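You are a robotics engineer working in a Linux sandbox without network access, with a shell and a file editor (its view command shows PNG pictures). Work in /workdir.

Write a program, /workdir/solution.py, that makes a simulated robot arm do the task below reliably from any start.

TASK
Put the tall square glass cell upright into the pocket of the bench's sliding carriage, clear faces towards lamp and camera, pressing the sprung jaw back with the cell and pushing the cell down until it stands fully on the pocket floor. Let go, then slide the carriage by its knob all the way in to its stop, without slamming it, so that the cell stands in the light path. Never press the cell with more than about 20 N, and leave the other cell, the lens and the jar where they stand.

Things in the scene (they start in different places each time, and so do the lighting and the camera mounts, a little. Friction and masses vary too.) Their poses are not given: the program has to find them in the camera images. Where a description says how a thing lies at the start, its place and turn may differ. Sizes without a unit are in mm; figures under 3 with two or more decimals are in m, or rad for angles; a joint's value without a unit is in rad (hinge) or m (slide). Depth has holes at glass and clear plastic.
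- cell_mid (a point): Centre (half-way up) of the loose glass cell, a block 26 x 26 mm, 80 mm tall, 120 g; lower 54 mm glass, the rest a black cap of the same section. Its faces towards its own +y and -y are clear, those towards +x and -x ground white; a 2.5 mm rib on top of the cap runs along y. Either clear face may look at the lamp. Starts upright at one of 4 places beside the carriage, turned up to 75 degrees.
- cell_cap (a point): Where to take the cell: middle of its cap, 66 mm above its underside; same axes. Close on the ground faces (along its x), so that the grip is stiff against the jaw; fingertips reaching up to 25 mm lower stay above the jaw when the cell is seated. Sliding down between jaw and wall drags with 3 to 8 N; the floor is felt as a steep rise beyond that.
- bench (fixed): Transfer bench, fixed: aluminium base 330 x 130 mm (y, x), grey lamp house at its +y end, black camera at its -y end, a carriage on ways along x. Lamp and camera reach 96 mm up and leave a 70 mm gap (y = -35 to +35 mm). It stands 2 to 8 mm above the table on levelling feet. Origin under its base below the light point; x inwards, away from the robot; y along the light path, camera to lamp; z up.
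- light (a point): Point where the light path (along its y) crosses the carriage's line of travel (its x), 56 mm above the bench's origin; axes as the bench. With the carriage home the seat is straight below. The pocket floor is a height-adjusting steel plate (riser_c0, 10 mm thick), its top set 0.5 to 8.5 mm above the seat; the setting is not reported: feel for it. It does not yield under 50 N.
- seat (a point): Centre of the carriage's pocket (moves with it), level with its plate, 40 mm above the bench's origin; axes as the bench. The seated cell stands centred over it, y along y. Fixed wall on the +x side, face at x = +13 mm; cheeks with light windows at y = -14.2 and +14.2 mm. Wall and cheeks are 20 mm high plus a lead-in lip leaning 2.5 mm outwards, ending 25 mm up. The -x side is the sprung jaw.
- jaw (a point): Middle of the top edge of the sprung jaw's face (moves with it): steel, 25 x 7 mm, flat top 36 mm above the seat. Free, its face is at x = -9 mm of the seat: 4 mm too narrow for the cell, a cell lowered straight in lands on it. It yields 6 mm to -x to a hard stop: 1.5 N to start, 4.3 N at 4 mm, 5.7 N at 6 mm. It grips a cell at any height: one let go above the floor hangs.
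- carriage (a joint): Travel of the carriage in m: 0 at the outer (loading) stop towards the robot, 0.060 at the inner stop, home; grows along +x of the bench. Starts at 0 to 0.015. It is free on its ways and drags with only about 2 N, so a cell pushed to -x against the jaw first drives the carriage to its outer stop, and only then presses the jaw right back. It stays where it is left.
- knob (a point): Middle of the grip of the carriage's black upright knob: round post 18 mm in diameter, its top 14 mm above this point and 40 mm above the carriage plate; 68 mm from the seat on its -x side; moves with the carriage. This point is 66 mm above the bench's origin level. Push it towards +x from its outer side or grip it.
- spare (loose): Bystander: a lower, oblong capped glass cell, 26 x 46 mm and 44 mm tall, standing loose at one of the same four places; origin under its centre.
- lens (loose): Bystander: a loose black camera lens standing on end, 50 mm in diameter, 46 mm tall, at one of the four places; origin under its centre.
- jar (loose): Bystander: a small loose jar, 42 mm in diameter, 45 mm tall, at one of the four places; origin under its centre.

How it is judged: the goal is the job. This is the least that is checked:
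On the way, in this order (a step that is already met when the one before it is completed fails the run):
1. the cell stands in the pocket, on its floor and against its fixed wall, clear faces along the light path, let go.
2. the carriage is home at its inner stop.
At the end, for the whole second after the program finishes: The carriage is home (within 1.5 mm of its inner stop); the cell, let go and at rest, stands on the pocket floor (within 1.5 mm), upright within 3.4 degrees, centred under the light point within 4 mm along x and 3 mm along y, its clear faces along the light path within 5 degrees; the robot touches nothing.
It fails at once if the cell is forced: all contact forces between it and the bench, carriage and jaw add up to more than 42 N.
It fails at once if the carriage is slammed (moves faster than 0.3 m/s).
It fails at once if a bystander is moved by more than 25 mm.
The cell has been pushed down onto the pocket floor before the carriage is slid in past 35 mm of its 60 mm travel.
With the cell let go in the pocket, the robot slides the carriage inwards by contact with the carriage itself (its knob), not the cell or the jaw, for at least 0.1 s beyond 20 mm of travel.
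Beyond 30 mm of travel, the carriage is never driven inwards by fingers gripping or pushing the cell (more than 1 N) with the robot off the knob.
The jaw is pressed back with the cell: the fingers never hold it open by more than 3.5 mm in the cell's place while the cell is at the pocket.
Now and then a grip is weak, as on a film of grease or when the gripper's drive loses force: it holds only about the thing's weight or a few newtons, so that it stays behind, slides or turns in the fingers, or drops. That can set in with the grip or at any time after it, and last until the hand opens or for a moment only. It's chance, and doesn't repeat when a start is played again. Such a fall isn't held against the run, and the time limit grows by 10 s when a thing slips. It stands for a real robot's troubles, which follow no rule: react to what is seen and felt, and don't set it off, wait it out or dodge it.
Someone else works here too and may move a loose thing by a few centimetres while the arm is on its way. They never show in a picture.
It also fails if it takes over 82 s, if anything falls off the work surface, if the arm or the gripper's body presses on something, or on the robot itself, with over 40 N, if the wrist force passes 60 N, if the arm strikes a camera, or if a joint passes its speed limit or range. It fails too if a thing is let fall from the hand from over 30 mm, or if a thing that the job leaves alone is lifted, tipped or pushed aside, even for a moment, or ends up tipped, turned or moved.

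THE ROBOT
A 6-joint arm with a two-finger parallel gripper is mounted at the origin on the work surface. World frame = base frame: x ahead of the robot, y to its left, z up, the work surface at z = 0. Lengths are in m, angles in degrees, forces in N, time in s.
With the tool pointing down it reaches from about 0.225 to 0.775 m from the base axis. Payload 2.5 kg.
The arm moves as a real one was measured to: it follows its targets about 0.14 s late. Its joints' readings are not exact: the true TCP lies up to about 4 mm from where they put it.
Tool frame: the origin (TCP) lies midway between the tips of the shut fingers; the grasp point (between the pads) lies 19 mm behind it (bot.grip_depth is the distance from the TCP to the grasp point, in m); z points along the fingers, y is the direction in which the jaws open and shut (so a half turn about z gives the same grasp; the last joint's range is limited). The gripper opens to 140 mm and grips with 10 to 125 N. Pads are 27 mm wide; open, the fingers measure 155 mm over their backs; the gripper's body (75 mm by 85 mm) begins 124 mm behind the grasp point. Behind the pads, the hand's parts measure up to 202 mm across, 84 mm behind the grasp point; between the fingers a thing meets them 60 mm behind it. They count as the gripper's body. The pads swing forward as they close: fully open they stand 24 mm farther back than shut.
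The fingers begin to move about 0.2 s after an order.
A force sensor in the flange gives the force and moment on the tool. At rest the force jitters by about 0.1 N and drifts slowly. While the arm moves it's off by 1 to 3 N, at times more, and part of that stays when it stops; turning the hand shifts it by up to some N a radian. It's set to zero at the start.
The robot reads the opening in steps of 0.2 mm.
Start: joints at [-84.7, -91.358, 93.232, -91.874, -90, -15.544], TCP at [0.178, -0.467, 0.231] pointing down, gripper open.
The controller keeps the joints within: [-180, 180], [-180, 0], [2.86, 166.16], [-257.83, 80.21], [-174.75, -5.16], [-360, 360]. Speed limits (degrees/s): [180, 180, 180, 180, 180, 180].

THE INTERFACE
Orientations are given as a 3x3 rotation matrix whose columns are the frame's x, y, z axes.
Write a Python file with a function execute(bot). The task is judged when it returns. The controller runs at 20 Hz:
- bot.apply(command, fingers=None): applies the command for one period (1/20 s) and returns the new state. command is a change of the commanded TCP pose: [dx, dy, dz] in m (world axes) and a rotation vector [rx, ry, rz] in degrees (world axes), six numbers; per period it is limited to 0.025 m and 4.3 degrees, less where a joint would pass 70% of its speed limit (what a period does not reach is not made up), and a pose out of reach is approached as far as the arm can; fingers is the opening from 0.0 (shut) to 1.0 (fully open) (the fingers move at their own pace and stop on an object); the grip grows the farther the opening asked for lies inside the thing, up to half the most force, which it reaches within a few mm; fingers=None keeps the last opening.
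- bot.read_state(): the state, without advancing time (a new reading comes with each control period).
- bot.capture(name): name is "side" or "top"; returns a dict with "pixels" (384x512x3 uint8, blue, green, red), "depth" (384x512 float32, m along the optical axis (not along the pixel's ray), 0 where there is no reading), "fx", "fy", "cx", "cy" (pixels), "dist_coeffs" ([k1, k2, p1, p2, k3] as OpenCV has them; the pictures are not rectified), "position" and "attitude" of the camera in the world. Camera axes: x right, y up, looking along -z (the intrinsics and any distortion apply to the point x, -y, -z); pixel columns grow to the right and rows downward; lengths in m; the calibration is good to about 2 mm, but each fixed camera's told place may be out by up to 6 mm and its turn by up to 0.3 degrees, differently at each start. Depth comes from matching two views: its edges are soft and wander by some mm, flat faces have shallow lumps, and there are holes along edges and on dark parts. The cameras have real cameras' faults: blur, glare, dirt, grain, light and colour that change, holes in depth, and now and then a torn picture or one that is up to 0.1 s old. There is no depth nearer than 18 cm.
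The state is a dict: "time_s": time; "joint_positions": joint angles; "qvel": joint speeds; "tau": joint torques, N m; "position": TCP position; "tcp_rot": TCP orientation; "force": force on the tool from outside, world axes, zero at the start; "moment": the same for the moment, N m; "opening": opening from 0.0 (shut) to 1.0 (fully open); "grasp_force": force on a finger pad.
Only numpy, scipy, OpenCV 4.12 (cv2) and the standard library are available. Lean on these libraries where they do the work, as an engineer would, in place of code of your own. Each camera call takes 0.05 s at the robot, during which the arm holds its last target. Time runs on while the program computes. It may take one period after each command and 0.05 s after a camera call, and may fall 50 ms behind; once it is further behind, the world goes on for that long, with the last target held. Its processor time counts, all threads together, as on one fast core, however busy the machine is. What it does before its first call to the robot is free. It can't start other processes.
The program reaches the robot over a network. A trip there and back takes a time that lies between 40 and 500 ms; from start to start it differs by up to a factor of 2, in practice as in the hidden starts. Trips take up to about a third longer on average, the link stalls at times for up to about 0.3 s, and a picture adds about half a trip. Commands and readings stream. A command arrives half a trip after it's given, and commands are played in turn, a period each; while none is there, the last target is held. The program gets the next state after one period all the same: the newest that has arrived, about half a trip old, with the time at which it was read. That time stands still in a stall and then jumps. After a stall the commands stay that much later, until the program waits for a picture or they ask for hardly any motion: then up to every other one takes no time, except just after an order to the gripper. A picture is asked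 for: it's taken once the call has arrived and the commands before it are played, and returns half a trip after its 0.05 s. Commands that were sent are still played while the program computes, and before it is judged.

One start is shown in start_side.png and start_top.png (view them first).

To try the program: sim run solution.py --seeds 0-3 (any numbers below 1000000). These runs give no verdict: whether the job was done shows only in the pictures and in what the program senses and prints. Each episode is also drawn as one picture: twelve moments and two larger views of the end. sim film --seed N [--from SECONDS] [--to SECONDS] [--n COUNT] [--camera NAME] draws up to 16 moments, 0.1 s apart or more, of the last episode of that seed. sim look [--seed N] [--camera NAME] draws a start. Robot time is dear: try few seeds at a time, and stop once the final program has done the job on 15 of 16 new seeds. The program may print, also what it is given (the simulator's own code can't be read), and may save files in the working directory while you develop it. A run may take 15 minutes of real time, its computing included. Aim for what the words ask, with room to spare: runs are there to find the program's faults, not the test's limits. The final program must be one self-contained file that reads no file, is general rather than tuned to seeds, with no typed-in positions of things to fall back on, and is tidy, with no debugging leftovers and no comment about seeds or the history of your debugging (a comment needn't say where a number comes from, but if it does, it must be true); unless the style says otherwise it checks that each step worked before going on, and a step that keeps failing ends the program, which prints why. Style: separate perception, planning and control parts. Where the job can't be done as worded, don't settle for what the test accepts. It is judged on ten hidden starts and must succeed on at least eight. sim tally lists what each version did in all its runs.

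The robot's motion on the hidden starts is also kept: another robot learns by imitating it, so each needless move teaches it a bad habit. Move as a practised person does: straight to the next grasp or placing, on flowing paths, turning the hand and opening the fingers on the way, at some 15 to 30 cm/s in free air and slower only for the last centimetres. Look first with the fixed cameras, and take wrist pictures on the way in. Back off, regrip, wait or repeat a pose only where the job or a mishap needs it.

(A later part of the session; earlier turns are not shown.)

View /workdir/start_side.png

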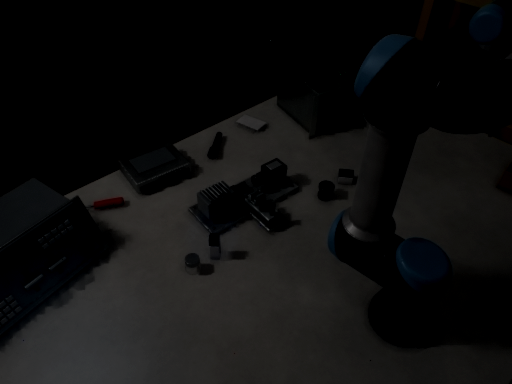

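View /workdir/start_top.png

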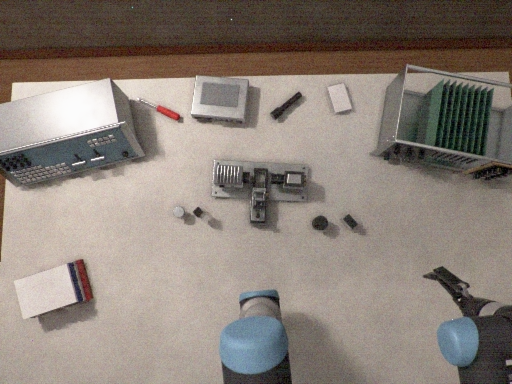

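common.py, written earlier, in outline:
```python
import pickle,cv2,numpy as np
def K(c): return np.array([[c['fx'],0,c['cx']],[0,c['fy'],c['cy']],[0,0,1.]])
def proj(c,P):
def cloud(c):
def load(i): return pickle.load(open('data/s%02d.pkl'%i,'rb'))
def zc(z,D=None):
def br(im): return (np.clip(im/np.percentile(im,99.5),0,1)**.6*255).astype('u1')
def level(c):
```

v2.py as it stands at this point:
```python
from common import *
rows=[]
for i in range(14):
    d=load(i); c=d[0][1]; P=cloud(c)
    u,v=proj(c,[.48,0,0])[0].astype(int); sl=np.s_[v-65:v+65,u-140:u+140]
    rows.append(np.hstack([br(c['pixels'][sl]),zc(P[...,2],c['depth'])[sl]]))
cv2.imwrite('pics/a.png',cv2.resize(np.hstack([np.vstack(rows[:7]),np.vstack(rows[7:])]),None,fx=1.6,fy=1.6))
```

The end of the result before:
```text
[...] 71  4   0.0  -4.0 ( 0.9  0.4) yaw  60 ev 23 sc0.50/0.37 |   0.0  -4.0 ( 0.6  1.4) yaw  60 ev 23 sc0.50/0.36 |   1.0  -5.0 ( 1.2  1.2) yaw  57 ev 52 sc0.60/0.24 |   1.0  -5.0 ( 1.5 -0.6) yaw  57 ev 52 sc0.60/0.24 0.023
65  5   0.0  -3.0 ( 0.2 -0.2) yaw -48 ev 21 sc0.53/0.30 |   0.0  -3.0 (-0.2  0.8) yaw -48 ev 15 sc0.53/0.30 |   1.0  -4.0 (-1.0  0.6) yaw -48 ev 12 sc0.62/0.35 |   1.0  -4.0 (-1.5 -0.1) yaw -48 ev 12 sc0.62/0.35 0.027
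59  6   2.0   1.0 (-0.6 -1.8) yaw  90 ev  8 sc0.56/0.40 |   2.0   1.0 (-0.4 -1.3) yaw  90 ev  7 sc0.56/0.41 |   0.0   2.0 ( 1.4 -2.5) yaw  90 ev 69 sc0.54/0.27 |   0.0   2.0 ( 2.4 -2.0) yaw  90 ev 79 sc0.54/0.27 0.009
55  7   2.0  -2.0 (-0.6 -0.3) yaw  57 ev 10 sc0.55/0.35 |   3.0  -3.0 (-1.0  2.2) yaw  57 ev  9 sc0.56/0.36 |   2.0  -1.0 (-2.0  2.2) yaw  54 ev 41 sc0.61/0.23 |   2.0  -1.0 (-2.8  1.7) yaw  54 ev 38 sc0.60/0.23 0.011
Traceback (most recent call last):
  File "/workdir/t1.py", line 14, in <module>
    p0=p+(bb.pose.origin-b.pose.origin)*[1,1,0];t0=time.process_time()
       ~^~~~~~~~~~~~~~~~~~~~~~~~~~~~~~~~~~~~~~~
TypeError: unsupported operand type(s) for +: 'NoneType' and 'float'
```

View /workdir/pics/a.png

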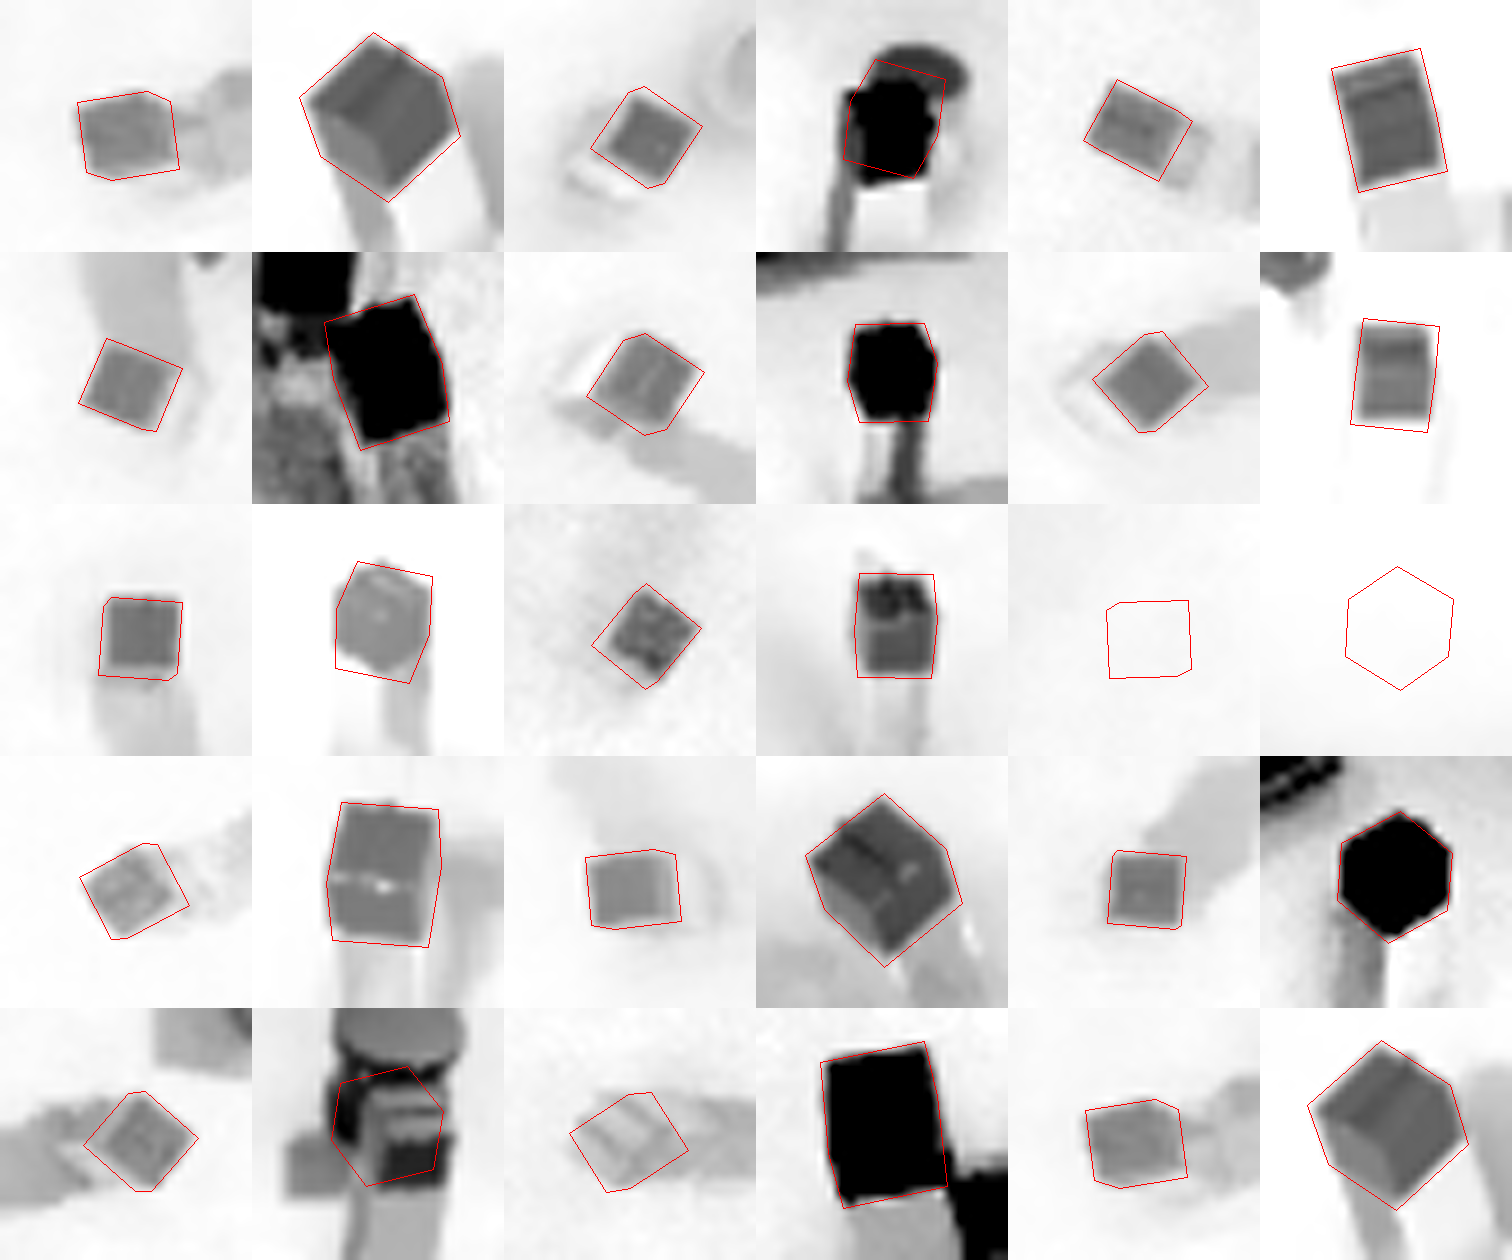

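```bash
cd /workdir; cat >> p1.py <<'E'


def spot_cell(view, bench, near=None):
    """Place of the standing cell: a small patch at the cap's height with free air all round it."""
    grid = 4 * MM
    points = view.points()
    points = points[in_work_area(points) & (np.abs(points[..., 2] - 0.073) < 0.014)]
    x, y, _ = bench.pose.local(points).T
    points = points[~((np.abs(x) < 0.046) & (np.abs(y) < 0.165) | (np.abs(x + 0.07) < 0.09) & (np.abs(y) < 0.028))]
    if near is not None:
        points = points[np.linalg.norm(points[:, :2] - near[:2], axis=1) < 0.12]
    counts, xs, ys = np.histogram2d(*points[:, :2].T, [np.arange(0.2, 0.76, grid), np.arange(-0.52, 0.52, grid)])
    inner, outer = (cv2.boxFilter(counts, -1, (n, n), normalize=False) for n in (9, 17))
    _, score, _, (col, row) = cv2.minMaxLoc(inner - 2 * (outer - inner))
    if score < 20:
        return None
    patch = points[np.linalg.norm(points[:, :2] - [xs[row] + grid / 2, ys[col] + grid / 2], axis=1) < 0.024]
    cell = Pose(patch.mean(0) * [1, 1, 0], np.eye(3))
    return fit_cell(view, cell, bench.bodies, np.eye(3)[:2], [], (8, 5, 3)).origin


def find_cell(views, bench, near=None):
    """Pose of the standing cell (x across its ground faces) and the weight of evidence for those faces."""
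    yaws = np.radians(np.arange(0, 90, 3))
    matches = []
    for view in views:
        place = spot_cell(view, bench, near)
        if place is not None and (not matches or np.linalg.norm(place - matches[0][2].mean(0)) < 0.015):
            matches.append((view, *match_cap(view, place, yaws)))
    if not matches:
        return None, 0.0
    best = np.argmax(sum(scores for _, scores, _ in matches))
    evidence = sum(ground_face_evidence(view, Pose(places[best], rot_z(yaws[best]))) for view, _, places in matches)
    origin = np.average([places[best] for _, _, places in matches], axis=0,
                        weights=[max(scores[best], 0.05) ** 2 for _, scores, _ in matches])
    return Pose(origin, rot_z(yaws[best] + (evidence < 0) * np.pi / 2)), abs(evidence)


def register(top, side):
    """Find the bench in both cameras, and shift their told places so that they agree on it."""
    bench = find_bench(top)
    if bench is None:
        return None
    other = fit_bench(side, bench, (10, 8, 5, 3, 3))
    gap = (other.pose.origin - bench.pose.origin) * [1, 1, 0]
    if np.linalg.norm(gap) > 0.025 or abs(other.pose.yaw - bench.pose.yaw) > np.radians(3):
        return None
    top.eye += gap / 2
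    side.eye -= gap / 2
    side.eye[2] += bench.pose.origin[2] - other.pose.origin[2]
    return Bench(Pose(bench.pose.origin + gap / 2, bench.pose.axes), np.clip(bench.travel, 0, TRAVEL))
E
cat > p2.py <<'E'


# -------------------------------------------------------------------------------- planning

FREE_SPEED = 0.28           # m/s
ACCELERATION = 0.8          # m/s^2
TURN_RATE = np.radians(65)  # rad/s


def hand_axes(yaw):
    """The hand pointing down, its fingers closing along the given heading."""
    return rot_z(yaw) @ np.array([[0, 1, 0], [1, 0, 0], [0, 0, -1.0]])


@dataclass
class Waypoint:
    position: np.ndarray
    speed: float = FREE_SPEED   # on the way to it
    blend: float = 0.0          # the corner is rounded from this far before to this far after it


def plan_path(start, waypoints, end_axes, turn_span=(0.0, 0.9), end_speed=0.0):
    """Poses, one per period, along a path with rounded corners and limited acceleration.

    The hand turns to end_axes over the share of the path's length that turn_span gives."""
    points, limits = [start.origin], [0.0]
    corners = [start.origin] + [w.position for w in waypoints]
    for k, waypoint in enumerate(waypoints):
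        here, speeds = waypoint.position, [waypoint.speed] * 2
        entry = leave = here
        if k + 1 < len(waypoints):
            entry, leave = (here + (other - here) * min(waypoint.blend / (np.linalg.norm(other - here) + 1e-9), share)
                            for other, share in ((points[-1], 1.0), (corners[k + 2], 0.9)))
            speeds[1] = waypoints[k + 1].speed
        t = np.linspace(0, 1, 41)[1:, None]
        points += list(points[-1] + np.linspace(0, 1, 121)[1:, None] * (entry - points[-1]))
        points += list((1 - t) ** 2 * entry + 2 * t * (1 - t) * here + t ** 2 * leave)
        limits += [waypoint.speed] * 120 + list(np.linspace(*speeds, 40))
    distinct = np.r_[True, np.linalg.norm(np.diff(points, axis=0), axis=1) > 1e-8]
    points, speed = np.array(points)[distinct], np.array(limits)[distinct]
    if len(points) < 3:
        return []
    steps = np.linalg.norm(np.diff(points, axis=0), axis=1)
    along = np.r_[0, np.cumsum(steps)]
    share = np.clip((along / along[-1] - turn_span[0]) / (turn_span[1] - turn_span[0]), 0, 1)
    share = 0.5 * share + 0.5 * share ** 2 * (3 - 2 * share)
    turn = Rotation.from_matrix(end_axes @ start.axes.T).as_rotvec()
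    bend = np.linalg.norm(np.diff(np.diff(points, axis=0) / steps[:, None], axis=0), axis=1) / (steps[1:] + steps[:-1]) * 2
    speed[1:-1] = np.minimum(speed[1:-1], np.sqrt(ACCELERATION / (bend + 1e-9)))
    speed[1:] = np.minimum(speed[1:], TURN_RATE * steps / (np.diff(share) * np.linalg.norm(turn) + 1e-12))
    speed[-1] = min(speed[-1], end_speed)
    reserve = 2 * ACCELERATION * along
    squared = np.minimum.accumulate(speed ** 2 - reserve) + reserve
    squared = np.minimum.accumulate((squared + reserve)[::-1])[::-1] - reserve
    speed = np.sqrt(np.maximum(squared, 0))
    times = np.r_[0, np.cumsum(2 * steps / (speed[1:] + speed[:-1]))]
    ticks = np.linspace(0, times[-1], int(np.ceil(times[-1] / PERIOD)) + 1)[1:]
    positions = np.column_stack([np.interp(ticks, times, column) for column in points.T])
    turns = Rotation.from_rotvec(np.interp(ticks, times, share)[:, None] * turn).as_matrix()
    return [Pose(p, r @ start.axes) for p, r in zip(positions, turns)]
E
cat > exp1.py <<'E'
exec(open('/workdir/p1.py').read()+open('/workdir/p2.py').read()) if False else None
E
cat > e_tail.py <<'E'
import pickle
def execute(bot):
    log=[];shots=[];tag=['']
    s=bot.read_state(); T=Pose(s['position'].copy(),s['tcp_rot'].copy()); st=[s]
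    def send(P,f=None):
        st[0]=bot.apply([*(P.origin-T.origin),*Rotation.from_matrix(P.axes@T.axes.T).as_rotvec(degrees=True)],f)
        T.origin,T.axes=P.origin.copy(),P.axes.copy(); log.append((tag[0],T.origin.copy(),st[0]))
    def wait(n,f=None):
        for _ in range(n): send(T,f)
    def go(w,ax,f=None,**k):
        for P in plan_path(T,w,ax,**k): send(P,f)
    def cap(n):
        c=bot.capture(n); shots.append((tag[0],n,c,bot.read_state())); return c
    def creep(d,v,F,L):
        f0=st[0]['force'].copy()
        for i in range(int(L/v/PERIOD)):
            send(Pose(T.origin+d*v*PERIOD,T.axes))
            if -(st[0]['force']-f0)@d>F: return True
    top,side=View('top',cap('top')),View('side',cap('side')); b=register(top,side); c,ev=find_cell([top,side],b)
    print(b,c,ev,bot.read_state()['time_s'])
    yaw=nearest_half_turn(c.yaw,0); tag[0]='hover'
    go([Waypoint(c.point(z=.15),blend=.06),Waypoint(c.point(z=.1))],hand_axes(yaw),.45); wait(4)
    v=View('side',cap('side'),side);cap('top'); c2,ev=find_cell([v],b,c.origin); print(c2,ev)
    if c2 and np.linalg.norm(c2.origin-c.origin)>.008: c=c2
    tag[0]='down'; go([Waypoint(c.point(z=.049),.1)],T.axes); tag[0]='close'; wait(24,.1); cap('side')
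    tag[0]='carry'; S=b.seat; h=S.point(.012,0,.049+.046)
    go([Waypoint(c.point(z=h[2]+.02),blend=.03),Waypoint(h+.02*UP,blend=.02),Waypoint(h,.1)],hand_axes(b.pose.yaw),turn_span=(.2,.85)); wait(6); cap('side');cap('side');cap('top')
    tag[0]='lower'; creep(-UP,.02,5,.0155); wait(6); cap('side'); X=S.axes[:,0]
    tag[0]='jaw'; creep(-X,.008,9,.045); wait(8); cap('side')
    tag[0]='back'; creep(X,.005,30,.002); wait(6)
    tag[0]='insert'; creep(-UP,.006,12,.034); wait(8); cap('side')
    tag[0]='open'; wait(16,.4)
    tag[0]='toknob'; k=S.point(-.068-.035-b.travel,0,.022); p=T.origin+.05*UP
    go([Waypoint(p,blend=.01),Waypoint(np.r_[k[:2],p[2]])],T.axes); wait(16,0);cap('side'); go([Waypoint(k,.08)],T.axes); wait(6);cap('side')
    tag[0]='push'; creep(X,.02,30,.05); creep(X,.01,7,.05); wait(8); cap('side')
    tag[0]='leave'; go([Waypoint(T.origin-X*.015,blend=.01),Waypoint(T.origin-X*.03+.08*UP)],T.axes); wait(5);cap('side');cap('top')
    pickle.dump((log,shots,(S.origin,S.axes,b.travel)),open('/workdir/data/e%d.pkl'%(c.origin[1]*1e3),'wb'))
E
cat p1.py p2.py e_tail.py > exp1.py
cat > t2.py <<'E'
from exp1 import *
from common import load
import time
for i in range(14):
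    d=load(i);t0=time.process_time();T=View(*d[0]);S=View(*d[1]);b=register(T,S);t1=time.process_time()
    o=[find_cell(v,b) for v in([T,S],[T],[S])]
    print(i,[((c.origin[:2]*1e3).round(1).tolist(),round(np.degrees(nearest_half_turn(c.yaw,0))),float(e)) if c else None for c,e in o],round(t1-t0,2),round((time.process_time()-t1)/2,2))
E
OMP_NUM_THREADS=1 python3 t2.py && sim run exp1.py --seeds 2
```

```text
0 [([513.1, 402.2], 15, 133.0), ([514.0, 403.0], 15, 25.0), ([512.4, 401.6], 15, 108.0)] 0.21 0.07
1 [([426.4, -280.1], -33, 97.0), ([426.5, -280.8], -33, 18.5), ([426.2, -279.3], -36, 76.5)] 0.13 0.07
2 [([511.3, 279.9], -24, 94.0), ([511.3, 281.7], -21, 9.5), ([511.2, 278.6], -24, 85.0)] 0.14 0.06
3 [([406.1, 233.4], 69, 62.0), ([408.1, 233.7], 69, 9.0), ([404.0, 233.1], 69, 53.0)] 0.13 0.06
4 [([488.7, -359.8], 60, 23.0), ([488.7, -359.8], 60, 23.0), None] 0.15 0.04
5 [([376.5, -266.5], -48, 33.5), ([375.9, -266.3], -48, 21.0), ([377.0, -266.6], -48, 12.5)] 0.15 0.06
6 [([487.2, -132.3], 90, 80.5), ([487.1, -132.5], 90, 8.0), ([487.3, -132.1], 90, 72.5)] 0.16 0.07
7 [([524.6, -206.9], 57, 56.0), ([525.0, -207.7], 57, 10.5), ([524.3, -206.2], 54, 41.5)] 0.15 0.06
8 [([473.4, -92.2], 24, 55.5), ([472.7, -91.8], 27, 4.0), ([474.0, -92.6], 24, 52.5)] 0.17 0.07
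9 [([356.4, 278.6], 36, 77.0), ([356.5, 278.1], 33, 12.5), ([356.3, 278.2], 39, 59.5)] 0.16 0.07
10 [([430.8, 398.0], -81, 106.5), ([431.5, 396.3], -81, 25.0), ([430.2, 399.3], -81, 81.5)] 0.17 0.07
11 [([468.9, -84.2], -3, 73.5), ([468.1, -83.5], -3, 2.5), ([469.4, -84.7], -6, 71.0)] 0.17 0.07
12 [([386.1, -254.6], -42, 84.5), ([386.5, -255.6], -39, 16.0), ([384.7, -250.7], -48, 74.5)] 0.16 0.07
13 [([338.1, 410.2], -33, 104.0), ([338.9, 411.1], -36, 27.5), ([337.9, 409.9], -33, 79.5)] 0.16 0.06
seed 2: ran (32.69 s, 0.14 s of it while the program computed)
  peaks (forces smoothed over 0.04 s; joint_speed as a share of its limit): {'wrist_N': 27.13, 'joint_speed': 0.26}; upsets: ['cell was moved 19 mm at 3.3 s']
  printed:
    Bench(pose=Pose(origin=array([0.6478168 , 0.05988815, 0.00673196]), axes=array([[ 0.97783948,  0.20935603,  0.        ],
           [-0.20935603,  0.97783948,  0.        ],
           [ 0.        ,  0.        ,  1.        ]])), travel=np.float64(0.009758867080587999)) Pose(origin=array([0.51125917, 0.27989507, 0.        ]), axes=array([[-0.91354546, -0.40673664,  0.        ],
           [ 0.40673664, -0.91354546,  0.        ],
           [ 0.        ,  0.        ,  1.        ]])) 94.0 0.35
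    None 0.0
seed 2 drawn, picture: /workdir/pics/film_15_2.png
1 run
```

View /workdir/pics/film_15_2.png

```bash
cd /workdir; cat > ve.py <<'E'
import sys
from common import *
log,shots,(o,ax,tr)=pickle.load(open(sys.argv[1],'rb'))
np.set_printoptions(precision=1,suppress=True,linewidth=200,floatmode='fixed')
for i,(t,T,s) in enumerate(log):
    if t in sys.argv[2].split(',') and i%int(sys.argv[3])==0: print(t,'%.2f'%s['time_s'],(T-o)@ax*1e3,(s['position']-o)@ax*1e3,s['force']@ax,s['moment']@ax*100,'%.1f %.0f'%(s['opening']*140,s['grasp_force']))
ims=[]
for t,n,c,s in shots[2:]:
    u,v=proj(c,s['position'])[0].astype(int); u=max(u,45); sl=np.s_[v-50:v+40,u-45:u+45]
    im=cv2.resize(np.hstack([br(c['pixels'][sl]),zc(cloud(c)[...,2]*.7,c['depth'])[sl]]),None,fx=3.3,fy=3.3,interpolation=0); cv2.putText(im,t,(5,20),0,.7,(0,0,255),2); ims.append(im)
ims+=[ims[0]*0]*(-len(ims)%3)
cv2.imwrite('pics/a.png',np.vstack([np.hstack(ims[k:k+3]) for k in range(0,len(ims),3)]))
E
python3 ve.py data/e279.pkl hover,down,close,carry 2
```

View /workdir/pics/a.png

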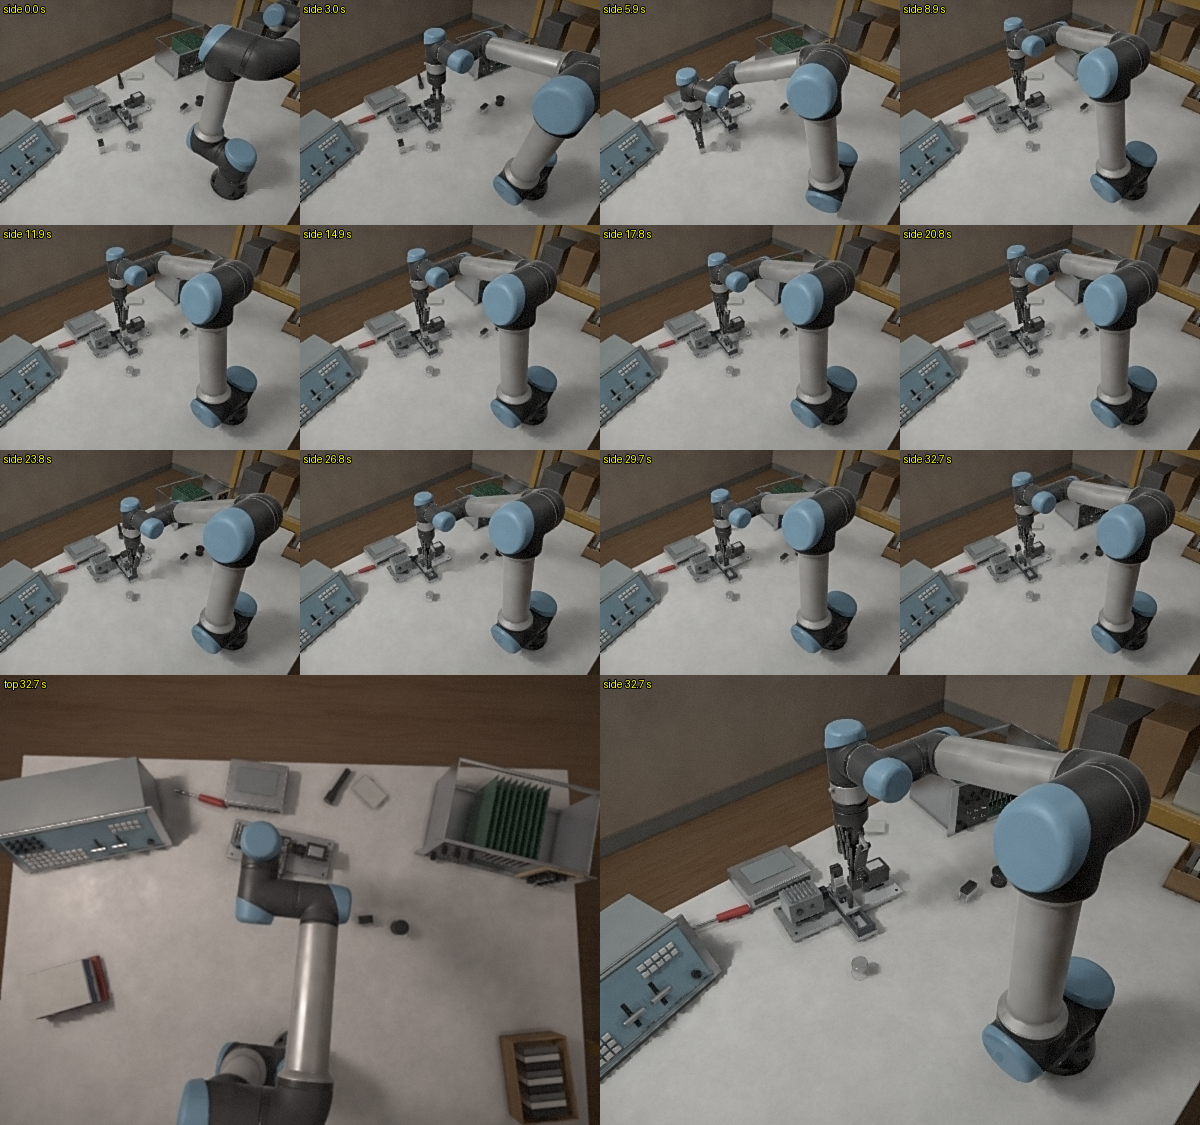

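```text
hover 0.40 [-298.4 -611.4  184.2] [-298.9 -613.9  184.5] [ 0.3 -0.1  0.2] [-0.3  0.1  0.6] 140.1 0
hover 0.50 [-297.0 -605.1  183.6] [-298.7 -613.1  184.4] [-0.3 -0.8 -0.0] [-6.3  2.1  0.5] 140.1 0
hover 0.60 [-293.8 -590.1  182.1] [-297.9 -609.0  183.9] [-0.1 -1.4 -0.4] [-14.9   1.7   0.0] 139.1 0
hover 0.70 [-289.0 -567.4  179.8] [-295.8 -599.4  182.9] [ 0.4 -0.9 -0.1] [-16.5   3.4  -0.0] 115.6 0
hover 0.80 [-283.4 -540.6  177.0] [-292.0 -582.2  181.2] [-0.6 -1.5  0.8] [-13.2   2.8  -0.2] 90.5 0
hover 0.90 [-277.7 -513.7  174.3] [-286.9 -558.7  178.9] [ 0.2 -1.3  0.2] [-5.0 -0.4 -0.2] 65.6 0
hover 1.00 [-272.0 -486.8  171.6] [-281.3 -532.7  176.4] [-0.4  0.2  0.8] [-0.9 -0.4  0.6] 63.0 0
hover 1.10 [-266.3 -460.0  168.9] [-275.6 -505.9  173.7] [ 0.2 -0.5  0.2] [1.7 0.2 1.0] 63.0 0
hover 1.20 [-260.6 -433.1  166.1] [-269.8 -479.1  171.0] [-1.0 -0.2 -0.3] [0.8 0.4 0.2] 63.0 0
hover 1.30 [-254.9 -406.2  163.4] [-264.1 -452.3  168.3] [ 0.2 -1.2 -0.3] [ 0.3  0.2 -0.7] 63.0 0
hover 1.40 [-249.2 -379.3  160.7] [-258.4 -425.4  165.5] [ 0.9 -0.6 -1.2] [ 0.3 -0.2  0.1] 63.0 0
hover 1.50 [-243.5 -352.4  157.9] [-252.7 -398.5  162.8] [ 0.8 -0.4 -0.9] [ 0.5 -0.6 -0.3] 63.0 0
hover 1.60 [-237.8 -325.5  155.2] [-246.9 -371.6  160.0] [-0.0  1.3 -0.3] [-0.2 -0.8 -0.8] 63.0 0
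hover 1.70 [-232.1 -298.6  152.5] [-241.2 -344.8  157.3] [-0.0 -0.0 -0.5] [ 0.5 -0.2 -1.0] 63.0 0
hover 1.80 [-226.4 -271.7  149.8] [-235.5 -317.9  154.5] [-0.4  0.4 -0.1] [ 0.1 -0.1 -0.4] 63.0 0
hover 1.90 [-220.7 -244.9  147.0] [-229.8 -291.1  151.8] [-0.7  0.4  1.5] [-1.0 -1.7  0.1] 63.0 0
hover 2.00 [-215.0 -218.0  144.3] [-224.1 -264.2  149.1] [-1.7  1.4 -0.5] [-0.9 -1.1 -0.4] 63.0 0
hover 2.10 [-209.3 -191.1  141.6] [-218.4 -237.4  146.3] [-0.1  1.0 -0.5] [-0.5 -0.3 -1.6] 63.0 0
hover 2.20 [-203.6 -164.2  138.8] [-212.7 -210.6  143.6] [-1.2  1.6 -0.8] [ 0.8 -1.9 -0.3] 63.0 0
hover 2.30 [-197.9 -137.3  136.1] [-207.1 -183.7  140.9] [0.0 1.1 0.1] [-0.2 -2.0 -1.9] 63.0 0
hover 2.40 [-192.2 -110.4  133.4] [-201.4 -156.9  138.2] [-1.8  1.3  0.5] [-1.0 -1.4 -0.3] 63.0 0
hover 2.50 [-186.6  -83.5  130.7] [-195.7 -130.0  135.5] [-1.1  0.7 -0.2] [ 0.7 -1.2  0.1] 63.0 0
hover 2.60 [-180.9  -56.6  127.9] [-190.0 -103.2  132.8] [-0.7  0.9  0.5] [ 0.0 -2.0 -0.6] 63.0 0
hover 2.70 [-175.2  -29.8  125.2] [-184.3  -76.3  130.1] [-1.5  0.5  0.1] [ 0.0 -1.9 -0.3] 63.0 0
hover 2.80 [-169.5   -2.9  122.5] [-178.6  -49.4  127.4] [-2.1  1.0 -1.4] [-0.6 -2.4 -0.7] 63.0 0
hover 2.90 [-163.8   24.0  119.8] [-173.0  -22.6  124.7] [-2.6  1.9 -0.6] [ 1.1 -1.9  0.3] 63.0 0
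hover 3.00 [-158.1   50.9  117.0] [-167.3    4.3  122.0] [-1.3  0.6  0.9] [ 0.4 -2.8 -0.2] 63.0 0
hover 3.10 [-152.4   77.8  114.3] [-161.6   31.2  119.3] [-1.5  1.5 -0.6] [ 0.3 -2.1  0.0] 63.0 0
hover 3.20 [-146.7  104.7  111.6] [-155.9   58.1  116.6] [-2.2  0.6  0.3] [ 1.2 -1.7  0.2] 63.0 0
hover 3.30 [-141.0  131.6  108.8] [-150.2   85.0  113.9] [-1.5  0.0  0.4] [ 0.9 -1.7  0.1] 63.0 0
hover 3.40 [-135.7  156.8  102.6] [-144.5  111.9  111.1] [-2.0  1.1  0.4] [ 1.0 -1.9  1.5] 63.0 0
hover 3.50 [-132.1  173.8   91.8] [-138.9  138.2  107.0] [-1.7  1.4  0.9] [10.7 -5.6 -0.2] 63.0 0
hover 3.60 [-130.0  183.4   77.1] [-134.4  160.2   99.0] [-1.9  1.8  1.2] [15.7 -5.8  0.6] 63.0 0
hover 3.70 [-129.4  186.4   62.1] [-131.5  175.0   87.0] [-1.8  1.6  1.2] [15.0 -5.7  0.7] 63.0 0
hover 3.80 [-129.4  186.5   54.2] [-130.0  182.9   72.4] [-1.7  2.5  0.9] [11.0 -6.1  0.6] 63.0 0
hover 3.90 [-129.4  186.5   53.3] [-129.7  185.6   60.6] [-2.0  1.5 -0.2] [ 3.6 -4.1  0.5] 63.0 0
hover 4.00 [-129.4  186.5   53.3] [-129.6  186.3   55.1] [-1.5  1.7 -0.1] [ 0.5 -3.1  1.0] 63.0 0
down 4.33 [-129.4  186.5   52.3] [-129.4  186.5   53.3] [-1.5  1.0  0.5] [ 0.0 -3.9  0.4] 63.0 0
down 4.42 [-129.4  186.5   44.9] [-129.3  186.6   52.9] [-1.9  1.0  1.5] [-0.1 -3.2  1.4] 63.0 0
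down 4.53 [-129.4  186.5   35.1] [-129.2  186.6   49.3] [-2.3  1.3  1.6] [ 0.3 -3.4  0.8] 63.0 0
down 4.62 [-129.4  186.5   25.3] [-129.2  186.6   41.6] [-1.8  0.8  0.6] [ 0.5 -2.8  0.5] 63.0 0
down 4.72 [-129.4  186.5   15.6] [-129.3  186.6   32.2] [-1.2  1.4  0.5] [ 0.2 -1.9  1.7] 63.0 0
down 4.83 [-129.4  186.5    6.1] [-129.3  186.6   22.5] [-2.0  2.0 -0.1] [-0.0 -3.3  1.1] 63.0 0
down 4.92 [-129.4  186.5    2.3] [-129.3  186.6   12.9] [-2.4  0.8 -0.1] [ 1.2 -3.2  0.8] 63.0 0
close 5.03 [-129.4  186.5    2.3] [-129.5  186.5    5.7] [-1.6  1.3 -0.9] [-0.5 -2.4  2.0] 63.0 0
close 5.12 [-129.4  186.5    2.3] [-129.5  186.5    3.0] [-1.5  0.9 -0.1] [ 1.3 -2.3  0.2] 63.0 0
close 5.22 [-129.4  186.5    2.3] [-129.3  186.5    2.5] [-1.2  0.9  0.4] [ -2.7 -22.1   0.8] 51.1 0
close 5.33 [-129.4  186.5    2.3] [-129.3  186.5    2.4] [-0.7  0.7  1.5] [-2.3 -9.6  0.4] 26.0 1
close 5.42 [-129.4  186.5    2.3] [-129.1  186.7    2.6] [-2.5  1.5  4.3] [8.0 1.5 1.0] 23.9 64
close 5.53 [-129.4  186.5    2.3] [-129.1  186.7    2.6] [-2.7  1.3  4.2] [8.1 1.9 0.0] 23.9 64
close 5.62 [-129.4  186.5    2.3] [-129.1  186.7    2.6] [-2.4  1.4  4.3] [7.6 1.9 0.2] 23.9 64
close 5.72 [-129.4  186.5    2.3] [-129.1  186.7    2.6] [-2.4  1.6  4.4] [7.6 2.7 0.1] 23.9 64
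close 5.83 [-129.4  186.5    2.3] [-129.1  186.7    2.6] [-2.3  1.4  4.5] [6.4 2.2 0.2] 23.9 64
close 5.92 [-129.4  186.5    2.3] [-129.1  186.7    2.6] [-3.0  1.2  4.7] [ 7.4  2.6 -0.0] 23.9 64
close 6.03 [-129.4  186.5    2.3] [-129.1  186.7    2.6] [-2.4  1.5  4.5] [ 7.4  2.1 -0.0] 23.9 64
close 6.12 [-129.4  186.5    2.3] [-129.1  186.7    2.6] [-2.3  1.5  4.3] [7.8 2.4 0.7] 23.9 64
carry 6.34 [-129.4  186.5    6.2] [-129.1  186.7    2.6] [-2.1  1.5  3.0] [ 11.1 -13.1   1.6] 23.9 64
carry 6.44 [-129.4  186.5   17.8] [-129.6  186.4    3.7] [-2.2  1.4 -1.8] [ 0.9 -2.4  0.7] 23.9 63
carry 6.54 [-129.4  186.5   37.2] [-129.7  186.4   10.4] [-0.9  1.3 -2.6] [ 1.4 -3.4  2.2] 23.9 63
carry 6.64 [-129.4  186.5   63.6] [-129.6  186.4   24.4] [-2.4  1.1 -3.4] [ 0.0 -2.5  1.0] 23.9 63
carry 6.74 [-129.3  186.5   87.3] [-129.4  186.5   45.7] [-0.7  1.7 -2.4] [ 0.9 -2.6  1.1] 23.9 63
carry 6.84 [-126.9  183.3  102.9] [-129.0  186.6   70.2] [-1.1  1.8 -0.8] [ 3.9 -0.3  0.7] 23.9 63
carry 6.94 [-121.2  175.8  111.8] [-127.9  185.4   90.6] [-2.1  2.4 -0.1] [10.9  4.8  0.9] 23.9 63
carry 7.04 [-111.2  162.5  115.0] [-124.4  180.6  104.2] [-2.6  2.6 -1.0] [12.0  6.6  1.4] 23.9 63
carry 7.14 [-96.3 143.0 115.0] [-117.4  171.2  111.6] [-1.3  3.2 -0.1] [14.8  9.4  1.6] 23.9 63
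carry 7.24 [-79.7 121.0 115.0] [-105.9  156.0  114.2] [-2.4  1.9 -0.6] [12.1  7.1  1.0] 23.9 63
carry 7.34 [-63.0  99.0 115.0] [-90.9 136.3 114.7] [-3.9  1.9 -1.5] [ 3.5 -0.8  2.4] 23.9 63
carry 7.44 [-46.3  77.0 115.0] [-74.6 114.8 114.9] [-2.3  0.7 -1.2] [ 2.6 -3.1  1.5] 23.9 63
carry 7.54 [-29.7  55.0 115.0] [-58.0  93.0 114.9] [-2.6  1.6 -1.5] [ 1.0 -3.0  1.8] 23.9 63
carry 7.64 [-13.2  33.3 115.0] [-41.4  71.0 114.8] [-1.8  1.2 -1.0] [ 0.7 -3.3  1.2] 23.9 63
carry 7.74 [ -0.3  16.2 115.0] [-24.8  49.1 114.9] [-1.9  0.8 -1.8] [-4.9 -7.9  1.9] 23.9 63
carry 7.84 [  7.8   5.6 112.0] [ -9.9  29.3 114.8] [-2.6 -1.0 -2.2] [-12.3 -12.7   2.2] 23.9 63
carry 7.94 [ 11.5   0.7 103.7] [  1.4  14.3 113.7] [-2.0  0.0 -0.6] [-15.4 -14.7   1.6] 23.9 63
carry 8.04 [12.0 -0.0 96.0] [  8.1   5.3 108.8] [-1.8  1.4 -0.5] [-13.4 -13.3   2.6] 23.9 63
carry 8.14 [12.0 -0.0 95.0] [ 10.9   1.3 101.0] [-2.1  0.8 -1.3] [-6.0 -9.1  1.9] 23.9 63
carry 8.24 [12.0 -0.0 95.0] [11.6  0.2 96.4] [-2.5  1.2 -1.8] [-1.4 -4.9  1.5] 23.9 63
carry 8.34 [12.0 -0.0 95.0] [11.8  0.0 95.2] [-2.3  1.1 -1.3] [-0.2 -3.8  2.0] 23.9 63
```

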